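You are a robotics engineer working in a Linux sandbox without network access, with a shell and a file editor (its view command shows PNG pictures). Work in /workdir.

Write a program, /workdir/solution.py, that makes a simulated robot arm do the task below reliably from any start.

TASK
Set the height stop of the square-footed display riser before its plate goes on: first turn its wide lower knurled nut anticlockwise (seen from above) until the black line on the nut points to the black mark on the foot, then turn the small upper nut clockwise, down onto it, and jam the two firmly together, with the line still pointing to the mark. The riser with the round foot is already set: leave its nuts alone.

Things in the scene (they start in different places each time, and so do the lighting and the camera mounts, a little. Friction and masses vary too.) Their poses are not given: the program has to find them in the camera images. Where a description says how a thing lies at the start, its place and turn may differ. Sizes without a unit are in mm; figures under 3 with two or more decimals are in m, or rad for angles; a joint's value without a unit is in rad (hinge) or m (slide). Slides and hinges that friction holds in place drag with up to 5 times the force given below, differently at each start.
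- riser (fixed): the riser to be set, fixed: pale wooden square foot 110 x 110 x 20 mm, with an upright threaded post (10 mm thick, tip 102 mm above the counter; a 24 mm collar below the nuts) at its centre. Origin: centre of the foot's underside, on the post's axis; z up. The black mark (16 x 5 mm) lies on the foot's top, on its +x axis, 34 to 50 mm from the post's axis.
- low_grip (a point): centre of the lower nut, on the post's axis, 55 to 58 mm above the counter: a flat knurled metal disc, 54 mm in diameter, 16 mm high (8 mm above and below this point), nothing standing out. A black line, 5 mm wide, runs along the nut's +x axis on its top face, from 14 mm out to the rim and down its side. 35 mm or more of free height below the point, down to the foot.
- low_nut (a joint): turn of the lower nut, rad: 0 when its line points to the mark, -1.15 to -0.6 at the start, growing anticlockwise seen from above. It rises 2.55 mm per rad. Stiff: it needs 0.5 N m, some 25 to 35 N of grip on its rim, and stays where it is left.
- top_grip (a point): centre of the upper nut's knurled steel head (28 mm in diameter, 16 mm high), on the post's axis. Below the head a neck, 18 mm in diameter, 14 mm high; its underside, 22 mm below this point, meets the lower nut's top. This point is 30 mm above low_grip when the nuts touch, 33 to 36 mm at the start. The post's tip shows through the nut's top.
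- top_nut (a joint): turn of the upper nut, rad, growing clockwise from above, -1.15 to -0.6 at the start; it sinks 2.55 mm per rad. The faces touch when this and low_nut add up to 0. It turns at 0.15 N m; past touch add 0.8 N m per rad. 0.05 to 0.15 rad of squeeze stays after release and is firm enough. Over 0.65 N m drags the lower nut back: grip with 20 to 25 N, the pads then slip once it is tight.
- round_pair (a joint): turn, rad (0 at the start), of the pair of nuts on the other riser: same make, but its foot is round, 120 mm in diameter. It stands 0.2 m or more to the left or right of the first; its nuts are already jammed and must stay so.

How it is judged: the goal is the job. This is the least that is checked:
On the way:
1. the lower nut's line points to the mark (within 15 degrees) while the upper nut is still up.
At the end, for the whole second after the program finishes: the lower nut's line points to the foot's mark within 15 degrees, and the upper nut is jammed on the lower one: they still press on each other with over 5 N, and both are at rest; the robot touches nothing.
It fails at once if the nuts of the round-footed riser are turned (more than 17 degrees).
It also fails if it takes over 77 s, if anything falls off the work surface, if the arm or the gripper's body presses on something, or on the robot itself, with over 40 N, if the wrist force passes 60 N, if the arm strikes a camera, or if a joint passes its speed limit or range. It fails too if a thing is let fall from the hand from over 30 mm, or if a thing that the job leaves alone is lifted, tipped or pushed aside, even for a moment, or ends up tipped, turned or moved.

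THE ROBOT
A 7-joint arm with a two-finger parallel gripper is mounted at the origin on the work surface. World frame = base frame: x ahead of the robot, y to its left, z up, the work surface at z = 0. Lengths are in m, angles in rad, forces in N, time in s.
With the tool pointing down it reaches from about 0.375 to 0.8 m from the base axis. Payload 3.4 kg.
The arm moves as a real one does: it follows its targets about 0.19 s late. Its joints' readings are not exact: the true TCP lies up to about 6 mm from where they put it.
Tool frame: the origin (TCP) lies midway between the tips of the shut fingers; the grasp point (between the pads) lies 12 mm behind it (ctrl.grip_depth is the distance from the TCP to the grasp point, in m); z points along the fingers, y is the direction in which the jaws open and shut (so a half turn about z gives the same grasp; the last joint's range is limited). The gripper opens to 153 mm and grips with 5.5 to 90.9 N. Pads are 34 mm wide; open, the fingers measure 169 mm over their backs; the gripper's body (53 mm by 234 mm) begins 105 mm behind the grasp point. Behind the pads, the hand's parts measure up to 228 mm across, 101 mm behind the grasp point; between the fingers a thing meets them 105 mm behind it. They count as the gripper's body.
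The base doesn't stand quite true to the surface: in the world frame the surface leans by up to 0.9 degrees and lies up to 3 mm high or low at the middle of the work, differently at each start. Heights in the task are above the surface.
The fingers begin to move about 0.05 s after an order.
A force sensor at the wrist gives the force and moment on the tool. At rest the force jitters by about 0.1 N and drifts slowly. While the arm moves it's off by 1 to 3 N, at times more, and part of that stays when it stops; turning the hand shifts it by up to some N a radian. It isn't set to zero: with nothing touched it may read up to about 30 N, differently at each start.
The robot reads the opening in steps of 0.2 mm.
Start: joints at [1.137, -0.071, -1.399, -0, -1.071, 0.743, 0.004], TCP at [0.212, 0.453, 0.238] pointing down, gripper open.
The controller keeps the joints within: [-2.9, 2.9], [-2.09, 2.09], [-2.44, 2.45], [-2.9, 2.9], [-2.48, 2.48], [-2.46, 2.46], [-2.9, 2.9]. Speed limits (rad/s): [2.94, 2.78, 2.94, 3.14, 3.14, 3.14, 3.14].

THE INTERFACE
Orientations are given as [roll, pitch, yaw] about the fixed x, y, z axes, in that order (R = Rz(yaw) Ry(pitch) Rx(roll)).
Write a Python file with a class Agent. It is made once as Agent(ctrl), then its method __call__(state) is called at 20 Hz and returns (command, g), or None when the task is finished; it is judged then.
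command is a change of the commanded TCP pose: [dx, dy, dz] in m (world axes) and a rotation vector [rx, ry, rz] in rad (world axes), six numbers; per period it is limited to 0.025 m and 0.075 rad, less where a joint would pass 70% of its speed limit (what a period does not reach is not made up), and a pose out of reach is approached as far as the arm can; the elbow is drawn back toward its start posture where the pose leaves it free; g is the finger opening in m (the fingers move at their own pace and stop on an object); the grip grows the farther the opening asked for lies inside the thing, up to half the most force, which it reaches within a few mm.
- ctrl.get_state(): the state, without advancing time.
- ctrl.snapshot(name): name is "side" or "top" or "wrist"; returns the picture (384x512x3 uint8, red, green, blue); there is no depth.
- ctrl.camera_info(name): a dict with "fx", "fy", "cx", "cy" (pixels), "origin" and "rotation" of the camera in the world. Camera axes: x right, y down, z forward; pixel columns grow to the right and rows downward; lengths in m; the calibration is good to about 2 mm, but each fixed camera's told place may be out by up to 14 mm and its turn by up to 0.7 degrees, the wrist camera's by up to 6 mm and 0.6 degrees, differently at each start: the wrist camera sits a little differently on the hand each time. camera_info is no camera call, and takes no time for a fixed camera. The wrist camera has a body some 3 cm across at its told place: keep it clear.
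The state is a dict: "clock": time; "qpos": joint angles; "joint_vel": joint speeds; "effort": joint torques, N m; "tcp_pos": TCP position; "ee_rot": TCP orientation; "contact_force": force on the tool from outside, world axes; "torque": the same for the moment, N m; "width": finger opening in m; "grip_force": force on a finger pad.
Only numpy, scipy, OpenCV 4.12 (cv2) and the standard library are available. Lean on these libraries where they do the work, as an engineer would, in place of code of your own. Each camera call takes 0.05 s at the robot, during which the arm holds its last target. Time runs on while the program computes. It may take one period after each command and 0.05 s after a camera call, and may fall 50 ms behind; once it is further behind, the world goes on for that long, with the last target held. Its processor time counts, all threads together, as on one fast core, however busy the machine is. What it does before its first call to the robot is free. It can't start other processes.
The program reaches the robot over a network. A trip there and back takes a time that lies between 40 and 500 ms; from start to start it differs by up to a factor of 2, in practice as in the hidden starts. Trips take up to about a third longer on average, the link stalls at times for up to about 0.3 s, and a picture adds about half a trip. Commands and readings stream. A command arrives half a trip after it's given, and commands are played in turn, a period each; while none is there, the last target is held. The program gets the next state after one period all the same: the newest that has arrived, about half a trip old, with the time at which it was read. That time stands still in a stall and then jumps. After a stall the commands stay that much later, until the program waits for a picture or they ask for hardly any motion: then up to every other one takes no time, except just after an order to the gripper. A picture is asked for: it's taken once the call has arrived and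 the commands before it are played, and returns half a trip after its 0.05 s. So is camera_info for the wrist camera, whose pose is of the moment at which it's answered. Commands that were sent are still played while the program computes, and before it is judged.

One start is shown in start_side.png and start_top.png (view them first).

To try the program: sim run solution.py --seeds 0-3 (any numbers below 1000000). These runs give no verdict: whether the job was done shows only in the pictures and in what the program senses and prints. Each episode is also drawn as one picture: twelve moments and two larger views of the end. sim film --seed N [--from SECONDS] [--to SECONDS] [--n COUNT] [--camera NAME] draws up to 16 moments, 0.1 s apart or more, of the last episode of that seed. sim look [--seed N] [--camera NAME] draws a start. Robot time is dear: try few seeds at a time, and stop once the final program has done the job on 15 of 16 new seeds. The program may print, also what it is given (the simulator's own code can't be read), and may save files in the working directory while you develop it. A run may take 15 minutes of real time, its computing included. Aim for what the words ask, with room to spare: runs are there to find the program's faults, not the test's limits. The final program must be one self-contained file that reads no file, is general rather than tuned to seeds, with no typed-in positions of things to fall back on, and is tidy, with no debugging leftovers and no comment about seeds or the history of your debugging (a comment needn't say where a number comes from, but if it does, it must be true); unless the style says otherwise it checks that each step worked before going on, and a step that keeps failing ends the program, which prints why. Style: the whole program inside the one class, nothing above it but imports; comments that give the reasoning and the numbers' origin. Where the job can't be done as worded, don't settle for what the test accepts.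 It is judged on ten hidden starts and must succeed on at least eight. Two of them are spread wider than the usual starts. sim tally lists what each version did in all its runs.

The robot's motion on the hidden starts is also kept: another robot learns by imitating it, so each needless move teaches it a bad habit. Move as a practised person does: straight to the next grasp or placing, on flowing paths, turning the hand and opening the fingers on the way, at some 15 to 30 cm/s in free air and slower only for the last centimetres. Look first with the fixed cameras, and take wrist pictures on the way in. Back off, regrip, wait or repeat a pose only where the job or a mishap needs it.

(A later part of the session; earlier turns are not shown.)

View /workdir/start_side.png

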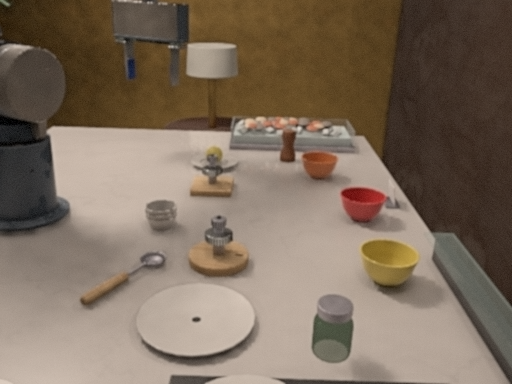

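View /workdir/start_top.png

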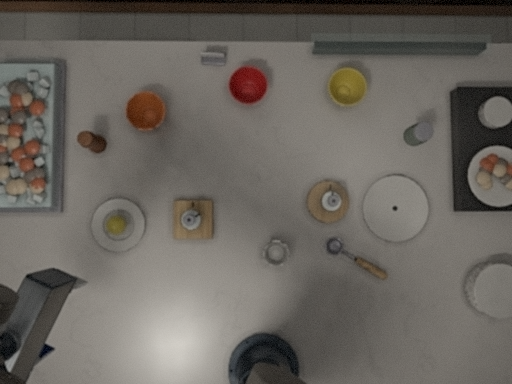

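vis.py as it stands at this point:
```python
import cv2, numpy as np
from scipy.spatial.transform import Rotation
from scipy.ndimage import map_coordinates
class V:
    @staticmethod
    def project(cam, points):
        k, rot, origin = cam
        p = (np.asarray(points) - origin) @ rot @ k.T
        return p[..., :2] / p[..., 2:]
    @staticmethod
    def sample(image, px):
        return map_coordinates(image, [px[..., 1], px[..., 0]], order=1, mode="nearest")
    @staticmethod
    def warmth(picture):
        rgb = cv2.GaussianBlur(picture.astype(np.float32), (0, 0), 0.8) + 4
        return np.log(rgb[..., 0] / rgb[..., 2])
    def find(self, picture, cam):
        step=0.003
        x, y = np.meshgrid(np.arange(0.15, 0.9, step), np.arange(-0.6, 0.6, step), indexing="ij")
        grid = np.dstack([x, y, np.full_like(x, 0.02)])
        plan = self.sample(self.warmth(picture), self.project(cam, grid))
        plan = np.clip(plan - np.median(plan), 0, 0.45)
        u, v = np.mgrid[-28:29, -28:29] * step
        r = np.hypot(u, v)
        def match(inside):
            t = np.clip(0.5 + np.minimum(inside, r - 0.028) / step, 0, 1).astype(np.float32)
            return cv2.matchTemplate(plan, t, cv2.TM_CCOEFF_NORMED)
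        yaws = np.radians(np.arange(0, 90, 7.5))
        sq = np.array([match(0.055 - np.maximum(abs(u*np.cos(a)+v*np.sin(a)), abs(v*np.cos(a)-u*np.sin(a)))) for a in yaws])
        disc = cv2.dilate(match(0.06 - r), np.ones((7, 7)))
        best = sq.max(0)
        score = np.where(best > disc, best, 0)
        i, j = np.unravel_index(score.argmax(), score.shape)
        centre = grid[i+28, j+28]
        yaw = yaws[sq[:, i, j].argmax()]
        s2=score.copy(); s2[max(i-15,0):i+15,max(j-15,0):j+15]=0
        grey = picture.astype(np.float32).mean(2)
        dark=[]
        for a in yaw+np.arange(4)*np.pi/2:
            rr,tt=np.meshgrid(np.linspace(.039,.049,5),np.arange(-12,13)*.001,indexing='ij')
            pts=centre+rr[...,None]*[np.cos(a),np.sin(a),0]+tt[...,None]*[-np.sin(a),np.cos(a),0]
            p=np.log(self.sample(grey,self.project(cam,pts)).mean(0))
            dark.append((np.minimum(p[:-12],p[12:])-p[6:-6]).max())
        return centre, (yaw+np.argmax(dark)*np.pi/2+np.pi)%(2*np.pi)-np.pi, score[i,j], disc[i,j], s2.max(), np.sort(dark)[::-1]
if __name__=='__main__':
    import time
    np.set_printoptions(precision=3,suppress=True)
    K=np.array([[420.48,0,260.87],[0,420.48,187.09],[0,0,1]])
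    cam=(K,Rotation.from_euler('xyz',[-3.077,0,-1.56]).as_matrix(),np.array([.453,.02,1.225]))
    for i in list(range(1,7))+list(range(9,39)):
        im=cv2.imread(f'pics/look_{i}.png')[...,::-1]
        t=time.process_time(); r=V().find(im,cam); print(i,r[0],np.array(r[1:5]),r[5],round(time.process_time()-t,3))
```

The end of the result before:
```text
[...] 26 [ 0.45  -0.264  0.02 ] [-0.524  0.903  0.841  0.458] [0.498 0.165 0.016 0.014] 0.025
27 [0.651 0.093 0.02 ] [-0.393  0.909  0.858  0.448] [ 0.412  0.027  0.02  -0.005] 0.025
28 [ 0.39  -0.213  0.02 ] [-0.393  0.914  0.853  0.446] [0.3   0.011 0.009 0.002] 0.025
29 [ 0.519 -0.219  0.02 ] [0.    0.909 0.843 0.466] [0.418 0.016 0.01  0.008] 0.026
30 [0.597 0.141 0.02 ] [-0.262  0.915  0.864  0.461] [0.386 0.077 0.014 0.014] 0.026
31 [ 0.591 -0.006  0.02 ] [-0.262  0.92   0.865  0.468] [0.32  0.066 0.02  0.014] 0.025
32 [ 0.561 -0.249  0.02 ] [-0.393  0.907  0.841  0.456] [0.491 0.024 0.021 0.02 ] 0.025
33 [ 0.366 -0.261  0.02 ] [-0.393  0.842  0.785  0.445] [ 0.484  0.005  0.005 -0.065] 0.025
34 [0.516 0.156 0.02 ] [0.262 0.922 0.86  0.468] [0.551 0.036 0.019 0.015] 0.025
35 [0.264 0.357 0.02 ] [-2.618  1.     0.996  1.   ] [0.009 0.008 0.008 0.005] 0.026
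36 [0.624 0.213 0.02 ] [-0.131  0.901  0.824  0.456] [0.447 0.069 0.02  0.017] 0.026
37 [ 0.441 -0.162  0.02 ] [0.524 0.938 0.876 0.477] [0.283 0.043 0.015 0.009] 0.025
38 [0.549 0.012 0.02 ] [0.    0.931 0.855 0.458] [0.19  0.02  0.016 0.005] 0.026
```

```bash
cd /workdir; python3 - <<'E'
s=open('vis.py').read()
s=s.replace("np.clip(plan - np.median(plan), 0, 0.45)","np.clip((plan - np.median(plan)-0.08)/0.25, 0, 1)")
s=s.replace("return cv2.matchTemplate(plan, t, cv2.TM_CCOEFF_NORMED)","return 1-cv2.matchTemplate(plan, t, cv2.TM_SQDIFF)/(t*t).sum()")
open('vis.py','w').write(s)
E
python3 vis.py
python3 - <<'E'
s=open('/workdir/vis.py').read().split("if __name__")[0]
s+='''
import pickle,time
class Agent(V):
    def __init__(s,ctrl):
        s.c=ctrl; s.gen=s.run(); s.log=[]; s.pics=[]
    def __call__(s,st):
        s.st=st; s.log.append(st)
        return next(s.gen,None)
    def cam(s,n):
        i=s.c.camera_info(n)
        return (np.array([[i['fx'],0,i['cx']],[0,i['fy'],i['cy']],[0,0,1]]),Rotation.from_euler('xyz',i['rotation']).as_matrix(),np.array(i['origin']))
    def go(s,p,yaw,g,T):
        n=int(T*20); p0=s.p.copy(); y0=s.yaw
        a0,a1=np.arctan2(p0[1],p0[0]),np.arctan2(p[1],p[0]); r0,r1=np.hypot(*p0[:2]),np.hypot(*p[:2])
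        for k in range(1,n+1):
            u=k/n; u=u*u*(3-2*u)
            a=a0+u*(a1-a0); r=r0+u*(r1-r0)
            q=np.array([r*np.cos(a),r*np.sin(a),p0[2]+u*(p[2]-p0[2])]); y=y0+u*(yaw-y0)
            c=np.r_[q-s.p,0,0,y-s.yaw]; s.p=q; s.yaw=y
            yield c,g
    def pic(s):
        t=s.st['clock']; im=s.c.snapshot('wrist'); st=s.c.get_state(); cam=s.cam('wrist'); st2=s.c.get_state()
        s.pics.append((im,st,cam,st2)); print('pic',t,st['clock'],st2['clock'],st['tcp_pos']-s.p,st2['tcp_pos']-s.p,st['ee_rot'],s.yaw-np.pi,st['qpos'],st['contact_force'],st['torque'])
    def run(s):
        np.set_printoptions(precision=4,suppress=True)
        s.p=np.array(s.st['tcp_pos']); s.yaw=s.st['ee_rot'][2]+np.pi
        top=s.c.snapshot('top'); tc=s.cam('top'); r=s.find(top,tc); print(r)
        s.pic()
        c,yaw=r[:2]
        yield from s.go(np.r_[c[:2],0.14],yaw-0.45,0.085,3.5)
        s.pic()
        for i in range(10): yield np.zeros(6),0.085
        s.pic()
        yield from s.go(np.r_[c[:2],0.14],yaw+0.45,0.054,1.2)
        for i in range(10): yield np.zeros(6),0.054
        s.pic()
        pickle.dump((top,tc,r,s.pics,s.log),open(f'/workdir/data/h_{c[0]:.3f}_{c[1]:.3f}.pkl','wb'))
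'''
open('/workdir/probe2.py','w').write(s)
E
sim run probe2.py --seeds 0-3
```

```text
1 [ 0.534 -0.24   0.02 ] [-0.524  0.852  0.764  0.225] [0.364 0.021 0.014 0.002] 0.124
2 [0.519 0.201 0.02 ] [0.785 0.928 0.816 0.241] [0.404 0.03  0.025 0.017] 0.057
3 [ 0.51  -0.225  0.02 ] [-0.262  0.889  0.78   0.229] [0.48  0.045 0.021 0.006] 0.026
4 [0.453 0.201 0.02 ] [0.    0.901 0.799 0.362] [ 0.433  0.004 -0.052 -0.097] 0.025
5 [ 0.573 -0.222  0.02 ] [-0.393  0.859  0.78   0.222] [ 0.504  0.015  0.005 -0.01 ] 0.024
6 [0.516 0.111 0.02 ] [-0.524  0.926  0.852  0.224] [ 0.192  0.022  0.015 -0.075] 0.024
9 [ 0.585 -0.171  0.02 ] [0.262 0.886 0.787 0.254] [0.297 0.033 0.016 0.013] 0.026
10 [0.591 0.126 0.02 ] [-0.524  0.877  0.771  0.254] [ 0.384  0.008 -0.04  -0.109] 0.027
11 [ 0.555 -0.072  0.02 ] [0.654 0.894 0.82  0.226] [ 0.445  0.016  0.011 -0.01 ] 0.025
12 [0.402 0.117 0.02 ] [0.393 0.91  0.826 0.235] [ 0.399  0.023 -0.003 -0.011] 0.024
13 [ 0.456 -0.312  0.02 ] [-0.785  0.861  0.724  0.24 ] [0.373 0.028 0.021 0.014] 0.025
14 [ 0.486 -0.27   0.02 ] [-0.524  0.86   0.766  0.23 ] [ 0.31   0.013  0.008 -0.035] 0.023
15 [0.45  0.054 0.02 ] [-0.262  0.944  0.839  0.205] [0.549 0.027 0.024 0.017] 0.026
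16 [0.627 0.18  0.02 ] [-0.654  0.855  0.792  0.389] [ 0.274  0.019  0.011 -0.02 ] 0.024
17 [0.522 0.228 0.02 ] [0.262 0.883 0.8   0.231] [ 0.425  0.017  0.01  -0.073] 0.025
18 [ 0.423 -0.189  0.02 ] [-0.785  0.804  0.748  0.274] [0.373 0.024 0.022 0.007] 0.024
19 [0.651 0.135 0.02 ] [-0.131  0.88   0.768  0.213] [0.409 0.048 0.015 0.002] 0.024
20 [ 0.573 -0.258  0.02 ] [-0.131  0.815  0.757  0.268] [ 0.25   0.014  0.011 -0.001] 0.024
21 [0.498 0.219 0.02 ] [0.    0.906 0.799 0.212] [0.311 0.012 0.008 0.006] 0.024
22 [0.492 0.252 0.02 ] [-0.393  0.862  0.782  0.271] [0.431 0.058 0.027 0.005] 0.025
23 [0.498 0.18  0.02 ] [0.262 0.933 0.836 0.203] [0.56  0.047 0.006 0.005] 0.024
24 [ 0.537 -0.168  0.02 ] [-0.785  0.881  0.821  0.21 ] [ 0.196  0.031  0.014 -0.003] 0.023
25 [0.621 0.279 0.02 ] [0.131 0.792 0.74  0.267] [ 0.338  0.016  0.004 -0.026] 0.024
26 [ 0.45  -0.264  0.02 ] [-0.524  0.881  0.753  0.249] [0.498 0.165 0.016 0.014] 0.024
27 [0.651 0.093 0.02 ] [-0.393  0.888  0.803  0.216] [ 0.412  0.027  0.02  -0.005] 0.025
28 [ 0.39  -0.213  0.02 ] [-0.393  0.874  0.805  0.345] [0.3   0.011 0.009 0.002] 0.024
29 [ 0.519 -0.219  0.02 ] [0.    0.88  0.787 0.24 ] [0.418 0.016 0.01  0.008] 0.024
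30 [0.597 0.141 0.02 ] [-0.262  0.904  0.798  0.314] [0.386 0.077 0.014 0.014] 0.024
31 [ 0.591 -0.006  0.02 ] [-0.262  0.899  0.812  0.215] [0.32  0.066 0.02  0.014] 0.023
32 [ 0.561 -0.249  0.02 ] [-0.393  0.878  0.75   0.22 ] [0.491 0.024 0.021 0.02 ] 0.023
33 [ 0.366 -0.258  0.02 ] [-0.393  0.805  0.712  0.347] [ 0.492  0.002 -0.024 -0.064] 0.024
34 [0.516 0.156 0.02 ] [0.262 0.91  0.814 0.239] [0.551 0.036 0.019 0.015] 0.026
35 [0.513 0.213 0.02 ] [0.262 0.794 0.729 0.266] [0.36  0.041 0.024 0.003] 0.025
36 [0.624 0.213 0.02 ] [-0.131  0.878  0.74   0.251] [0.447 0.069 0.02  0.017] 0.023
37 [ 0.441 -0.162  0.02 ] [0.524 0.916 0.835 0.231] [0.283 0.043 0.015 0.009] 0.024
38 [0.549 0.012 0.02 ] [0.    0.743 0.695 0.251] [0.19  0.02  0.016 0.005] 0.024
seed 0: ran (9.92 s)
  peaks (forces smoothed over 0.04 s; joint_speed as a share of its limit): {'wrist_N': 0.73, 'joint_speed': 0.34}
  printed:
    (array([ 0.537, -0.246,  0.02 ]), np.float64(-0.6544984694978737), np.float32(0.85396105), np.float32(0.7546284), np.float32(0.2266118), array([ 0.3904,  0.0073,  0.0044, -0.0094], dtype=float32))
    pic 0.0 0.6417 0.875 [0. 0. 0.] [0. 0. 0.] [ 3.1415 -0.0006 -2.0086] -2.0085758571250367 [ 1.1367 -0.0705 -1.3986  0.0001 -1.0712  0.7428  0.0037] [ 2.6534  5.2111 -8.5411] [ 0.2208 -0.044   0.0576]
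    pic 4.375 4.8083 5.0583 [0.0006 0.0018 0.0004] [0.0004 0.0009 0.0003] [-3.1415 -0.0002  2.0416] -4.246091123087666 [-0.4233  0.2045 -1.3264  0.0001 -0.9128  0.6981  0.6767] [  6.6757 -10.9507  -8.9825] [-0.3657 -0.2932  0.1078]
    pic 5.5667 5.9417 6.1833 [0.0002 0.     0.0002] [ 0.0002 -0.      0.0002] [3.1414 0.0002 2.0371] -4.246091123087666 [-0.4263  0.2053 -1.3259  0.0001 -0.9124  0.6977  0.6782] [  6.9506 -10.2669  -8.9136] [-0.3292 -0.2995  0.1208]
    pic 7.9 8.2917 8.525 [0.0001 0.0001 0.0002] [0.0001 0.0001 0.0002] [ 3.1415 -0.0001  2.9369] -3.3460911230876667 [-0.4263  0.2055 -1.3255  0.0001 -0.9137  0.697  -0.2216] [10.1049 -2.9785 -8.749 ] [-0.0313 -0.3557  0.1009]
seed 1: ran (9.47 s)
  peaks (forces smoothed over 0.04 s; joint_speed as a share of its limit): {'wrist_N': 0.31, 'joint_speed': 0.34}
  printed:
    (array([0.516, 0.198, 0.02 ]), np.float64(0.7853981633974483), np.float32(0.92310715), np.float32(0.82457626), np.float32(0.24452734), array([0.318 , 0.0515, 0.0177, 0.0175], dtype=float32))
    pic 0.0 0.5 0.725 [-0. -0.  0.] [-0. -0. -0.] [ 3.1415 -0.0015 -2.0086] -2.00856593639765 [ 1.1367 -0.0705 -1.3995  0.0001 -1.0712  0.7428  0.0037] [ 0.8832 -5.0407 -2.0771] [-0.0006 -0.0245  0.0653]
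    pic 4.2083 4.5833 4.775 [-0.0004  0.0014  0.0009] [0.0001 0.0008 0.0008] [-3.1416 -0.0002 -2.804 ] -2.806194490192345 [ 0.3724  0.0955 -1.436  -0.     -0.9598  0.6505  0.0348] [-3.4158 -6.3118 -1.8633] [-0.0533 -0.0255  0.0931]
    pic 5.3083 5.625 5.8167 [0.0003 0.0004 0.0006] [0.0003 0.0004 0.0006] [-3.1416 -0.     -2.8062] -2.806194490192345 [ 0.3702  0.0961 -1.436  -0.     -0.9594  0.6501  0.0349] [-3.7244 -5.9043 -2.0757] [-0.0176 -0.0008  0.0938]
    pic 7.5167 7.8583 8.075 [0.0003 0.0004 0.0006] [0.0002 0.0003 0.0005] [-3.1415  0.     -1.9064] -1.9061944901923449 [ 0.3702  0.0962 -1.436  -0.     -0.9595  0.6498 -0.8649] [ 1.2835 -4.5214 -2.2418] [ 0.004  -0.0215  0.0721]
seed 2: ran (9.85 s)
  peaks (forces smoothed over 0.04 s; joint_speed as a share of its limit): {'wrist_N': 0.54, 'joint_speed': 0.34}
  printed:
    (array([ 0.504, -0.195,  0.02 ]), np.float64(-0.26179938779914913), np.float32(0.89888114), np.float32(0.79934937), np.float32(0.41491365), array([0.4853, 0.0357, 0.0317, 0.011 ], dtype=float32))
    pic 0.0 0.6333 0.8417 [0. 0. 0.] [ 0.  0. -0.] [ 3.1415 -0.0015 -2.0086] -2.008571885888006 [ 1.1367 -0.0705 -1.3995  0.0001 -1.0712  0.7428  0.0037] [-0.1964 -1.7418 -7.5091] [-0.0395 -0.0995  0.0301]
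    pic 4.3583 4.7333 5.0 [0.0008 0.0022 0.0009] [0.0005 0.0011 0.0008] [-3.1415 -0.0002  2.4344] -3.8533920413889424 [-0.3613  0.0594 -1.4713 -0.     -0.9753  0.6358  0.3459] [-3.0685 -2.9774 -6.9084] [-0.0837  0.0804  0.0166]
    pic 5.5083 5.9 6.1167 [0.0002 0.0003 0.0006] [0.0002 0.0003 0.0006] [-3.1415 -0.0001  2.4298] -3.8533920413889424 [-0.365   0.0598 -1.4714 -0.     -0.975   0.6354  0.3469] [-3.6348 -2.4625 -7.4178] [-0.0463  0.0681  0.0172]
    pic 7.825 8.2 8.4583 [0.0003 0.0003 0.0006] [0.0003 0.0003 0.0006] [-3.1415  0.0001 -2.9536] -2.953392041388942 [-0.365   0.0598 -1.4715 -0.     -0.975   0.6352 -0.553 ] [-1.6347 -3.0327 -7.3415] [-0.0808  0.0015  0.0175]
seed 3: ran (9.44 s)
  peaks (forces smoothed over 0.04 s; joint_speed as a share of its limit): {'wrist_N': 0.27, 'joint_speed': 0.34}
  printed:
    (array([0.429, 0.189, 0.02 ]), np.float64(0.0), np.float32(0.9037863), np.float32(0.7823738), np.float32(0.22730696), array([ 0.4123,  0.0129, -0.0496, -0.0681], dtype=float32))
    pic 0.0 0.4833 0.6917 [0. 0. 0.] [0. 0. 0.] [ 3.1415 -0.0006 -2.0086] -2.008582536727716 [ 1.1367 -0.0705 -1.3986  0.0001 -1.0712  0.7428  0.0037] [ 2.5054 -0.0156  0.3764] [-0.003  -0.028   0.0134]
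    pic 4.2083 4.5583 4.75 [-0.0003  0.001   0.0005] [0.     0.0005 0.0003] [-3.1415 -0.0001  2.6965] -3.5915926535897933 [ 0.4211 -0.1488 -1.6611  0.0001 -1.0673  0.5622  0.8662] [ 2.4057 -2.4599 -0.1951] [-0.0412 -0.0146  0.0063]
    pic 5.2333 5.575 5.8 [0.0002 0.0001 0.0002] [0.0002 0.0001 0.0002] [3.1413 0.0001 2.6916] -3.5915926535897933 [ 0.4189 -0.1492 -1.6621  0.0001 -1.0668  0.5617  0.869 ] [ 2.4014 -2.4224 -0.0372] [-0.0224 -0.0127  0.008 ]
    pic 7.4833 7.85 8.0583 [0.0001 0.0001 0.0002] [0.0001 0.0001 0.0002] [ 3.1415 -0.0001 -2.6918] -2.691592653589793 [ 0.4189 -0.1495 -1.6625  0.0001 -1.0658  0.5629 -0.0309] [ 3.0456 -1.1201  0.045 ] [-0.0146 -0.0259  0.0043]
seed 0 drawn, picture: /workdir/pics/film_6_0.png
seed 1 drawn, picture: /workdir/pics/film_6_1.png
seed 2 drawn, picture: /workdir/pics/film_6_2.png
seed 3 drawn, picture: /workdir/pics/film_6_3.png
4 run
```

```bash
cd /workdir; python3 -c "
import cv2,numpy as np,pickle,glob
o=[]
for f in sorted(glob.glob('data/h_*')):
    d=pickle.load(open(f,'rb')); o.append(np.hstack([p[0][...,::-1] for p in d[3][1:]]))
    for im,st,cam,st2 in d[3][::3]:
        from scipy.spatial.transform import Rotation as R
        r=R.from_euler('xyz',st2['ee_rot']).as_matrix()
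        print((r.T@(cam[2]-st2['tcp_pos'])).round(4),R.from_matrix(r.T@cam[1]).as_euler('xyz').round(4))
cv2.imwrite('m.png',np.vstack(o))
cv2.imwrite('m2.png',cv2.resize(d[3][2][0][60:340,80:420,::-1],None,fx=4,fy=4,interpolation=cv2.INTER_CUBIC))
"
```

View /workdir/m.png

View /workdir/m2.png

```text
[-0.0819 -0.018  -0.2079] [-0.2554 -0.     -1.5706]
[-0.0819 -0.018  -0.2079] [-0.2554 -0.     -1.5706]
[-0.0819 -0.0181 -0.2079] [-0.2554 -0.     -1.5706]
[-0.0819 -0.0181 -0.2079] [-0.2554 -0.     -1.5706]
[-0.0819 -0.018  -0.2079] [-0.2554 -0.     -1.5706]
[-0.0819 -0.018  -0.2079] [-0.2554 -0.     -1.5706]
[-0.0819 -0.018  -0.2079] [-0.2554 -0.     -1.5706]
[-0.0819 -0.018  -0.2079] [-0.2554 -0.     -1.5706]
```

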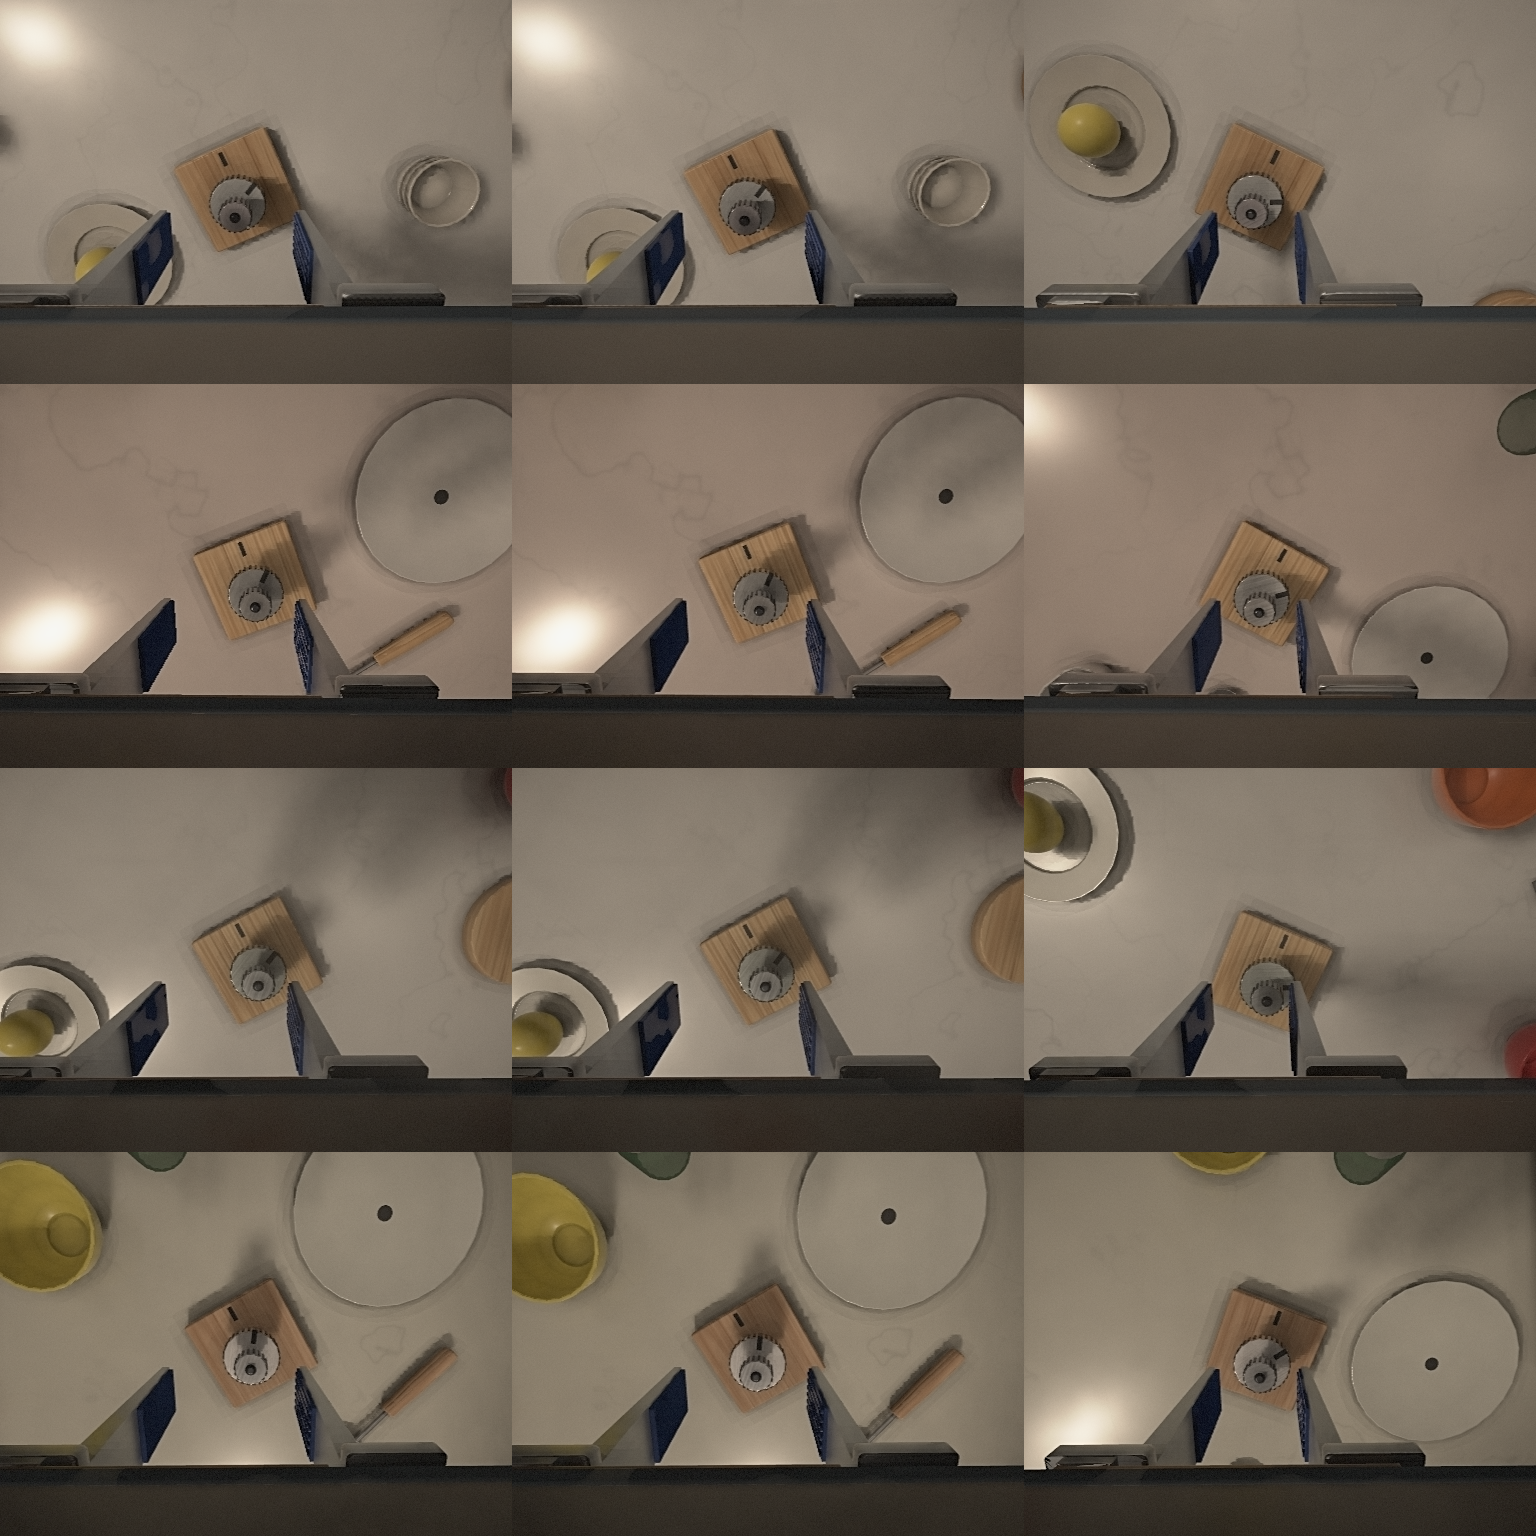

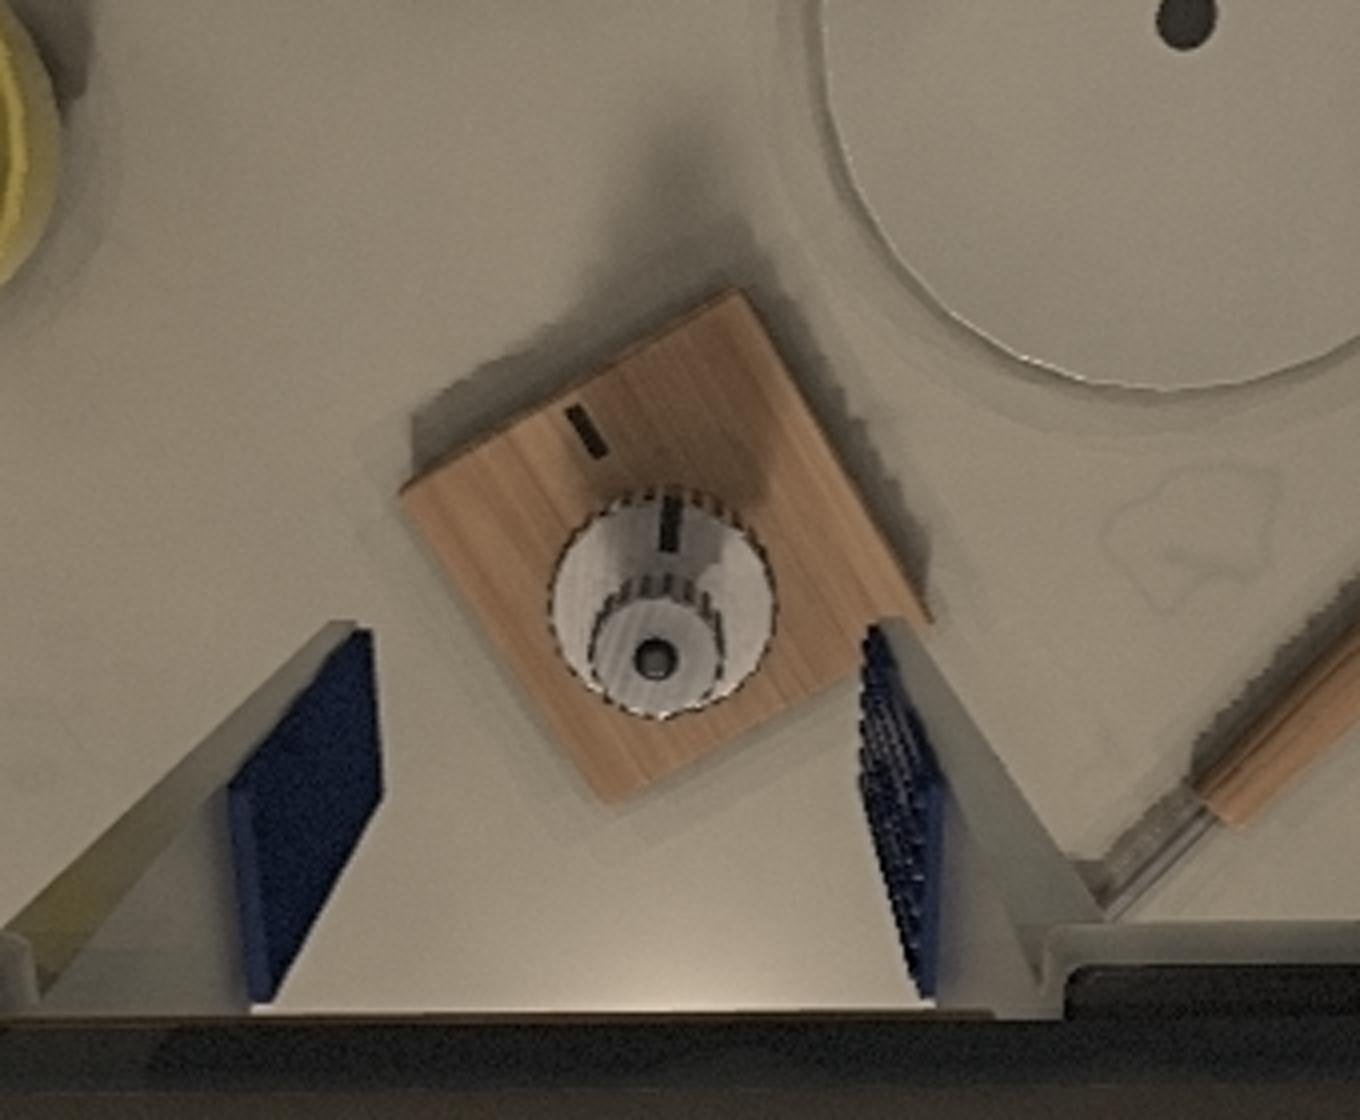

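```bash
cd /workdir; cat > fit.py <<'E'
import cv2, numpy as np, pickle, glob, itertools, time
from scipy.spatial.transform import Rotation
from scipy.optimize import least_squares
from vis import V
np.set_printoptions(precision=2,suppress=True,linewidth=170)
MR=Rotation.from_euler('xyz',[-0.2554,0,-1.5706]).as_matrix(); MO=np.array([-0.0819,-0.018,-0.2079])
def edges(feature,px,reach,least):
    hull=cv2.convexHull(px.astype(np.float32),returnPoints=False).ravel()
    a,b,t=[],[],[]
    for i,j in zip(hull,np.roll(hull,-1)):
        n=max(1,int(np.linalg.norm(px[j]-px[i])/3))
        a+= [i]*n; b+=[j]*n; t+=list((np.arange(n)+.5)/n)
    a,b,t=map(np.array,(a,b,t))
    d=px[b]-px[a]; p=px[a]+t[:,None]*d
    n=d[:,::-1]*[1,-1]/np.linalg.norm(d,axis=1)[:,None]
    s=np.arange(-reach,reach+.1,.25)
    line=p[:,None]+s[:,None]*n[:,None]
    drop=V.sample(feature,line-n[:,None])-V.sample(feature,line+n[:,None])
    k=drop.argmax(1); ok=(drop.max(1)>least)&(k>0)&(k<len(s)-1)
    return a[ok],b[ok],line[np.arange(len(k)),k][ok],ok.mean()
def dist(px,a,b,q):
    d=px[b]-px[a]; e=q-px[a]
    return (e[:,0]*d[:,1]-e[:,1]*d[:,0])/np.linalg.norm(d,axis=1)
def colours(im):
    rgb=cv2.GaussianBlur(im.astype(np.float32),(0,0),0.8)
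    rgb=rgb/np.median(rgb[:280:4,::4].reshape(-1,3),axis=0)
    return rgb
def pads(g,w):
    x0,x1,x2,x3,L,t,dy,z0=g
    return [np.array([[x,s*(w/2+dy+y),z] for x,z in((x0,z0),(x1,z0),(x2,-L),(x3,-L)) for y in (0,t)]) for s in(-1,1)]
def mount(K,m): return (K,Rotation.from_rotvec(m[3:]).as_matrix()@MR,MO+m[:3])
def riser(p):
    R=Rotation.from_rotvec([p[4],p[5],0]).as_matrix()@Rotation.from_rotvec([0,0,p[3]]).as_matrix()
    foot=np.array(list(itertools.product((-.055,.055),(-.055,.055),(0,.02))))
    a=np.arange(32)*np.pi/16
    nut=np.array([[.027*np.cos(b),.027*np.sin(b),z] for b in a for z in(.0485,.0645)])
    return [(s-[0,0,.0565])@R.T+p[:3] for s in(foot,nut)]
def world(cam,st):
    R=Rotation.from_euler('xyz',st['ee_rot']).as_matrix()
    return (cam[0],R@cam[1],R@cam[2]+st['tcp_pos'])
if __name__=='__main__':
    D=[pickle.load(open(f,'rb')) for f in sorted(glob.glob('data/h_*'))]
    K=D[0][3][0][2][0]
    g=np.array([-.015,.015,-.017,.017,.05,.003,0,0])
    F=[]
    for d in D:
        f=[]
        for im,_,_,st in (d[3][0],d[3][2],d[3][3]):
            c=colours(im); f.append((np.clip((c[...,2]-c[...,0])/(c[...,2]+c[...,0]+.3),0,.2),(c[...,0]-c[...,2])/(c[...,2]+c[...,0]+.1),st,im))
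        F.append(f)
    x=np.r_[g,np.concatenate([np.r_[np.zeros(6),d[2][0][:2],.0565,d[2][1],0,0] for d in D])]
    for it,reach in enumerate((25,20,12,8,5,3,3)):
        E=[]
        for k,f in enumerate(F):
            m=x[8+12*k:14+12*k]; p=x[14+12*k:20+12*k]; cam=mount(K,m)
            for v,(blue,wood,st,im) in enumerate(f):
                for i,s in enumerate(pads(x[:8],st['width'])): E.append((k,v,0,i,edges(blue,V.project(cam,s),min(reach,14),.04)))
                if v:
                    for i,s in enumerate(riser(p)[:1+(it>1)]): E.append((k,v,1,i,edges(wood*(1-2*i),V.project(world(cam,st),s),reach,.04)))
        def res(x,split=False):
            r=[]
            for k,v,kind,i,e in E:
                cam=mount(K,x[8+12*k:14+12*k]); st=F[k][v][2]
                px=V.project(world(cam,st),riser(x[14+12*k:20+12*k])[i]) if kind else V.project(cam,pads(x[:8],st['width'])[i])
                r.append(dist(px,*e[:3]))
            if split: return r
            y=x[8:].reshape(-1,12)
            return np.r_[np.concatenate(r),(y[:,:3]/.003).ravel(),(y[:,3:6]/.005).ravel(),(y[:,10:]/.01).ravel(),(x[:8]-g)/.005]
        x=least_squares(res,x,loss='soft_l1' if it<3 else 'cauchy',f_scale=.7,x_scale=.01,max_nfev=25).x
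    print(x[:8]*1000); print(x[8:].reshape(-1,12)*1000)
    for e,r in zip(E,res(x,True)): print(e[:4],len(r),round(e[4][3],2),np.median(r).round(2),np.median(abs(r)).round(2))
    o=[]
    for k,f in enumerate(F):
        row=[]
        for v in(1,2):
            im=cv2.resize(f[v][3][...,::-1],None,fx=3,fy=3,interpolation=cv2.INTER_CUBIC); st=f[v][2];cam=mount(K,x[8+12*k:14+12*k])
            for px in [V.project(cam,s) for s in pads(x[:8],st['width'])]+[V.project(world(cam,st),s) for s in riser(x[14+12*k:20+12*k])]:
                cv2.polylines(im,[cv2.convexHull((px*3+1).round().astype(np.int32))],True,(0,255,0))
            row.append(im[330:960,330:1100])
        o.append(np.hstack(row))
    cv2.imwrite('m.png',np.vstack(o[::3]))
E
time python3 fit.py
```

View /workdir/m.png

```text
[-14.66  15.9  -15.    15.65  63.59   1.55   0.93  -3.84]
[[   0.8     1.18    0.8     5.59   -2.35    4.75  424.3   194.96   53.35   -9.51   -7.54    1.99]
 [  -4.53    0.98   -0.24   -3.4     3.39    0.05  490.69 -193.1    54.51 -322.61   17.95    1.18]
 [  -2.39   -3.48   -0.39    4.8     1.74    8.55  517.98  179.78   57.16  829.78  -25.27    6.72]
 [  -3.16    3.84    1.04    9.13   -0.81    1.16  528.78 -241.32   56.16 -573.97   -8.86    9.3 ]]
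(0, 0, 0, 0) 65 0.96 -0.68 0.68
(0, 0, 0, 1) 72 0.95 1.0 1.0
(0, 1, 0, 0) 58 0.94 -0.12 0.26
(0, 1, 0, 1) 68 1.0 0.01 0.26
(0, 1, 1, 0) 122 0.95 0.23 0.29
(0, 1, 1, 1) 26 0.76 -0.55 0.71
(0, 2, 0, 0) 59 0.98 0.51 0.51
(0, 2, 0, 1) 59 0.91 0.01 0.27
(0, 2, 1, 0) 117 0.91 -0.21 0.29
(0, 2, 1, 1) 29 0.85 -0.72 0.72
(1, 0, 0, 0) 65 0.97 -0.33 0.51
(1, 0, 0, 1) 74 1.0 0.86 0.86
(1, 1, 0, 0) 59 0.95 -0.23 0.27
(1, 1, 0, 1) 66 0.99 -0.0 0.26
(1, 1, 1, 0) 115 0.9 0.22 0.26
(1, 1, 1, 1) 29 0.85 -1.05 1.05
(1, 2, 0, 0) 55 0.92 -0.02 0.49
(1, 2, 0, 1) 65 1.0 -0.24 0.25
(1, 2, 1, 0) 113 0.88 0.02 0.48
(1, 2, 1, 1) 29 0.85 -1.36 1.36
(2, 0, 0, 0) 12 0.18 -0.53 0.53
(2, 0, 0, 1) 74 0.97 -0.28 0.3
(2, 1, 0, 0) 52 0.85 -0.02 0.51
(2, 1, 0, 1) 57 0.84 -0.21 0.26
(2, 1, 1, 0) 121 0.92 -0.01 0.3
(2, 1, 1, 1) 29 0.85 -0.97 0.97
(2, 2, 0, 0) 35 0.58 -0.75 0.76
(2, 2, 0, 1) 48 0.74 -0.25 0.45
(2, 2, 1, 0) 106 0.83 0.09 0.46
(2, 2, 1, 1) 23 0.68 -1.24 1.24
(3, 0, 0, 0) 67 0.99 0.26 0.46
(3, 0, 0, 1) 76 1.0 0.25 0.27
(3, 1, 0, 0) 60 0.97 -0.24 0.49
(3, 1, 0, 1) 67 1.0 0.27 0.28
(3, 1, 1, 0) 120 0.93 0.04 0.29
(3, 1, 1, 1) 28 0.82 -0.54 0.54
(3, 2, 0, 0) 59 0.95 0.22 0.26
(3, 2, 0, 1) 64 1.0 -0.02 0.24
(3, 2, 1, 0) 106 0.82 0.08 0.49
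(3, 2, 1, 1) 30 0.88 -0.38 0.49

real	0m14.094s
user	0m40.429s
sys	0m0.084s
```

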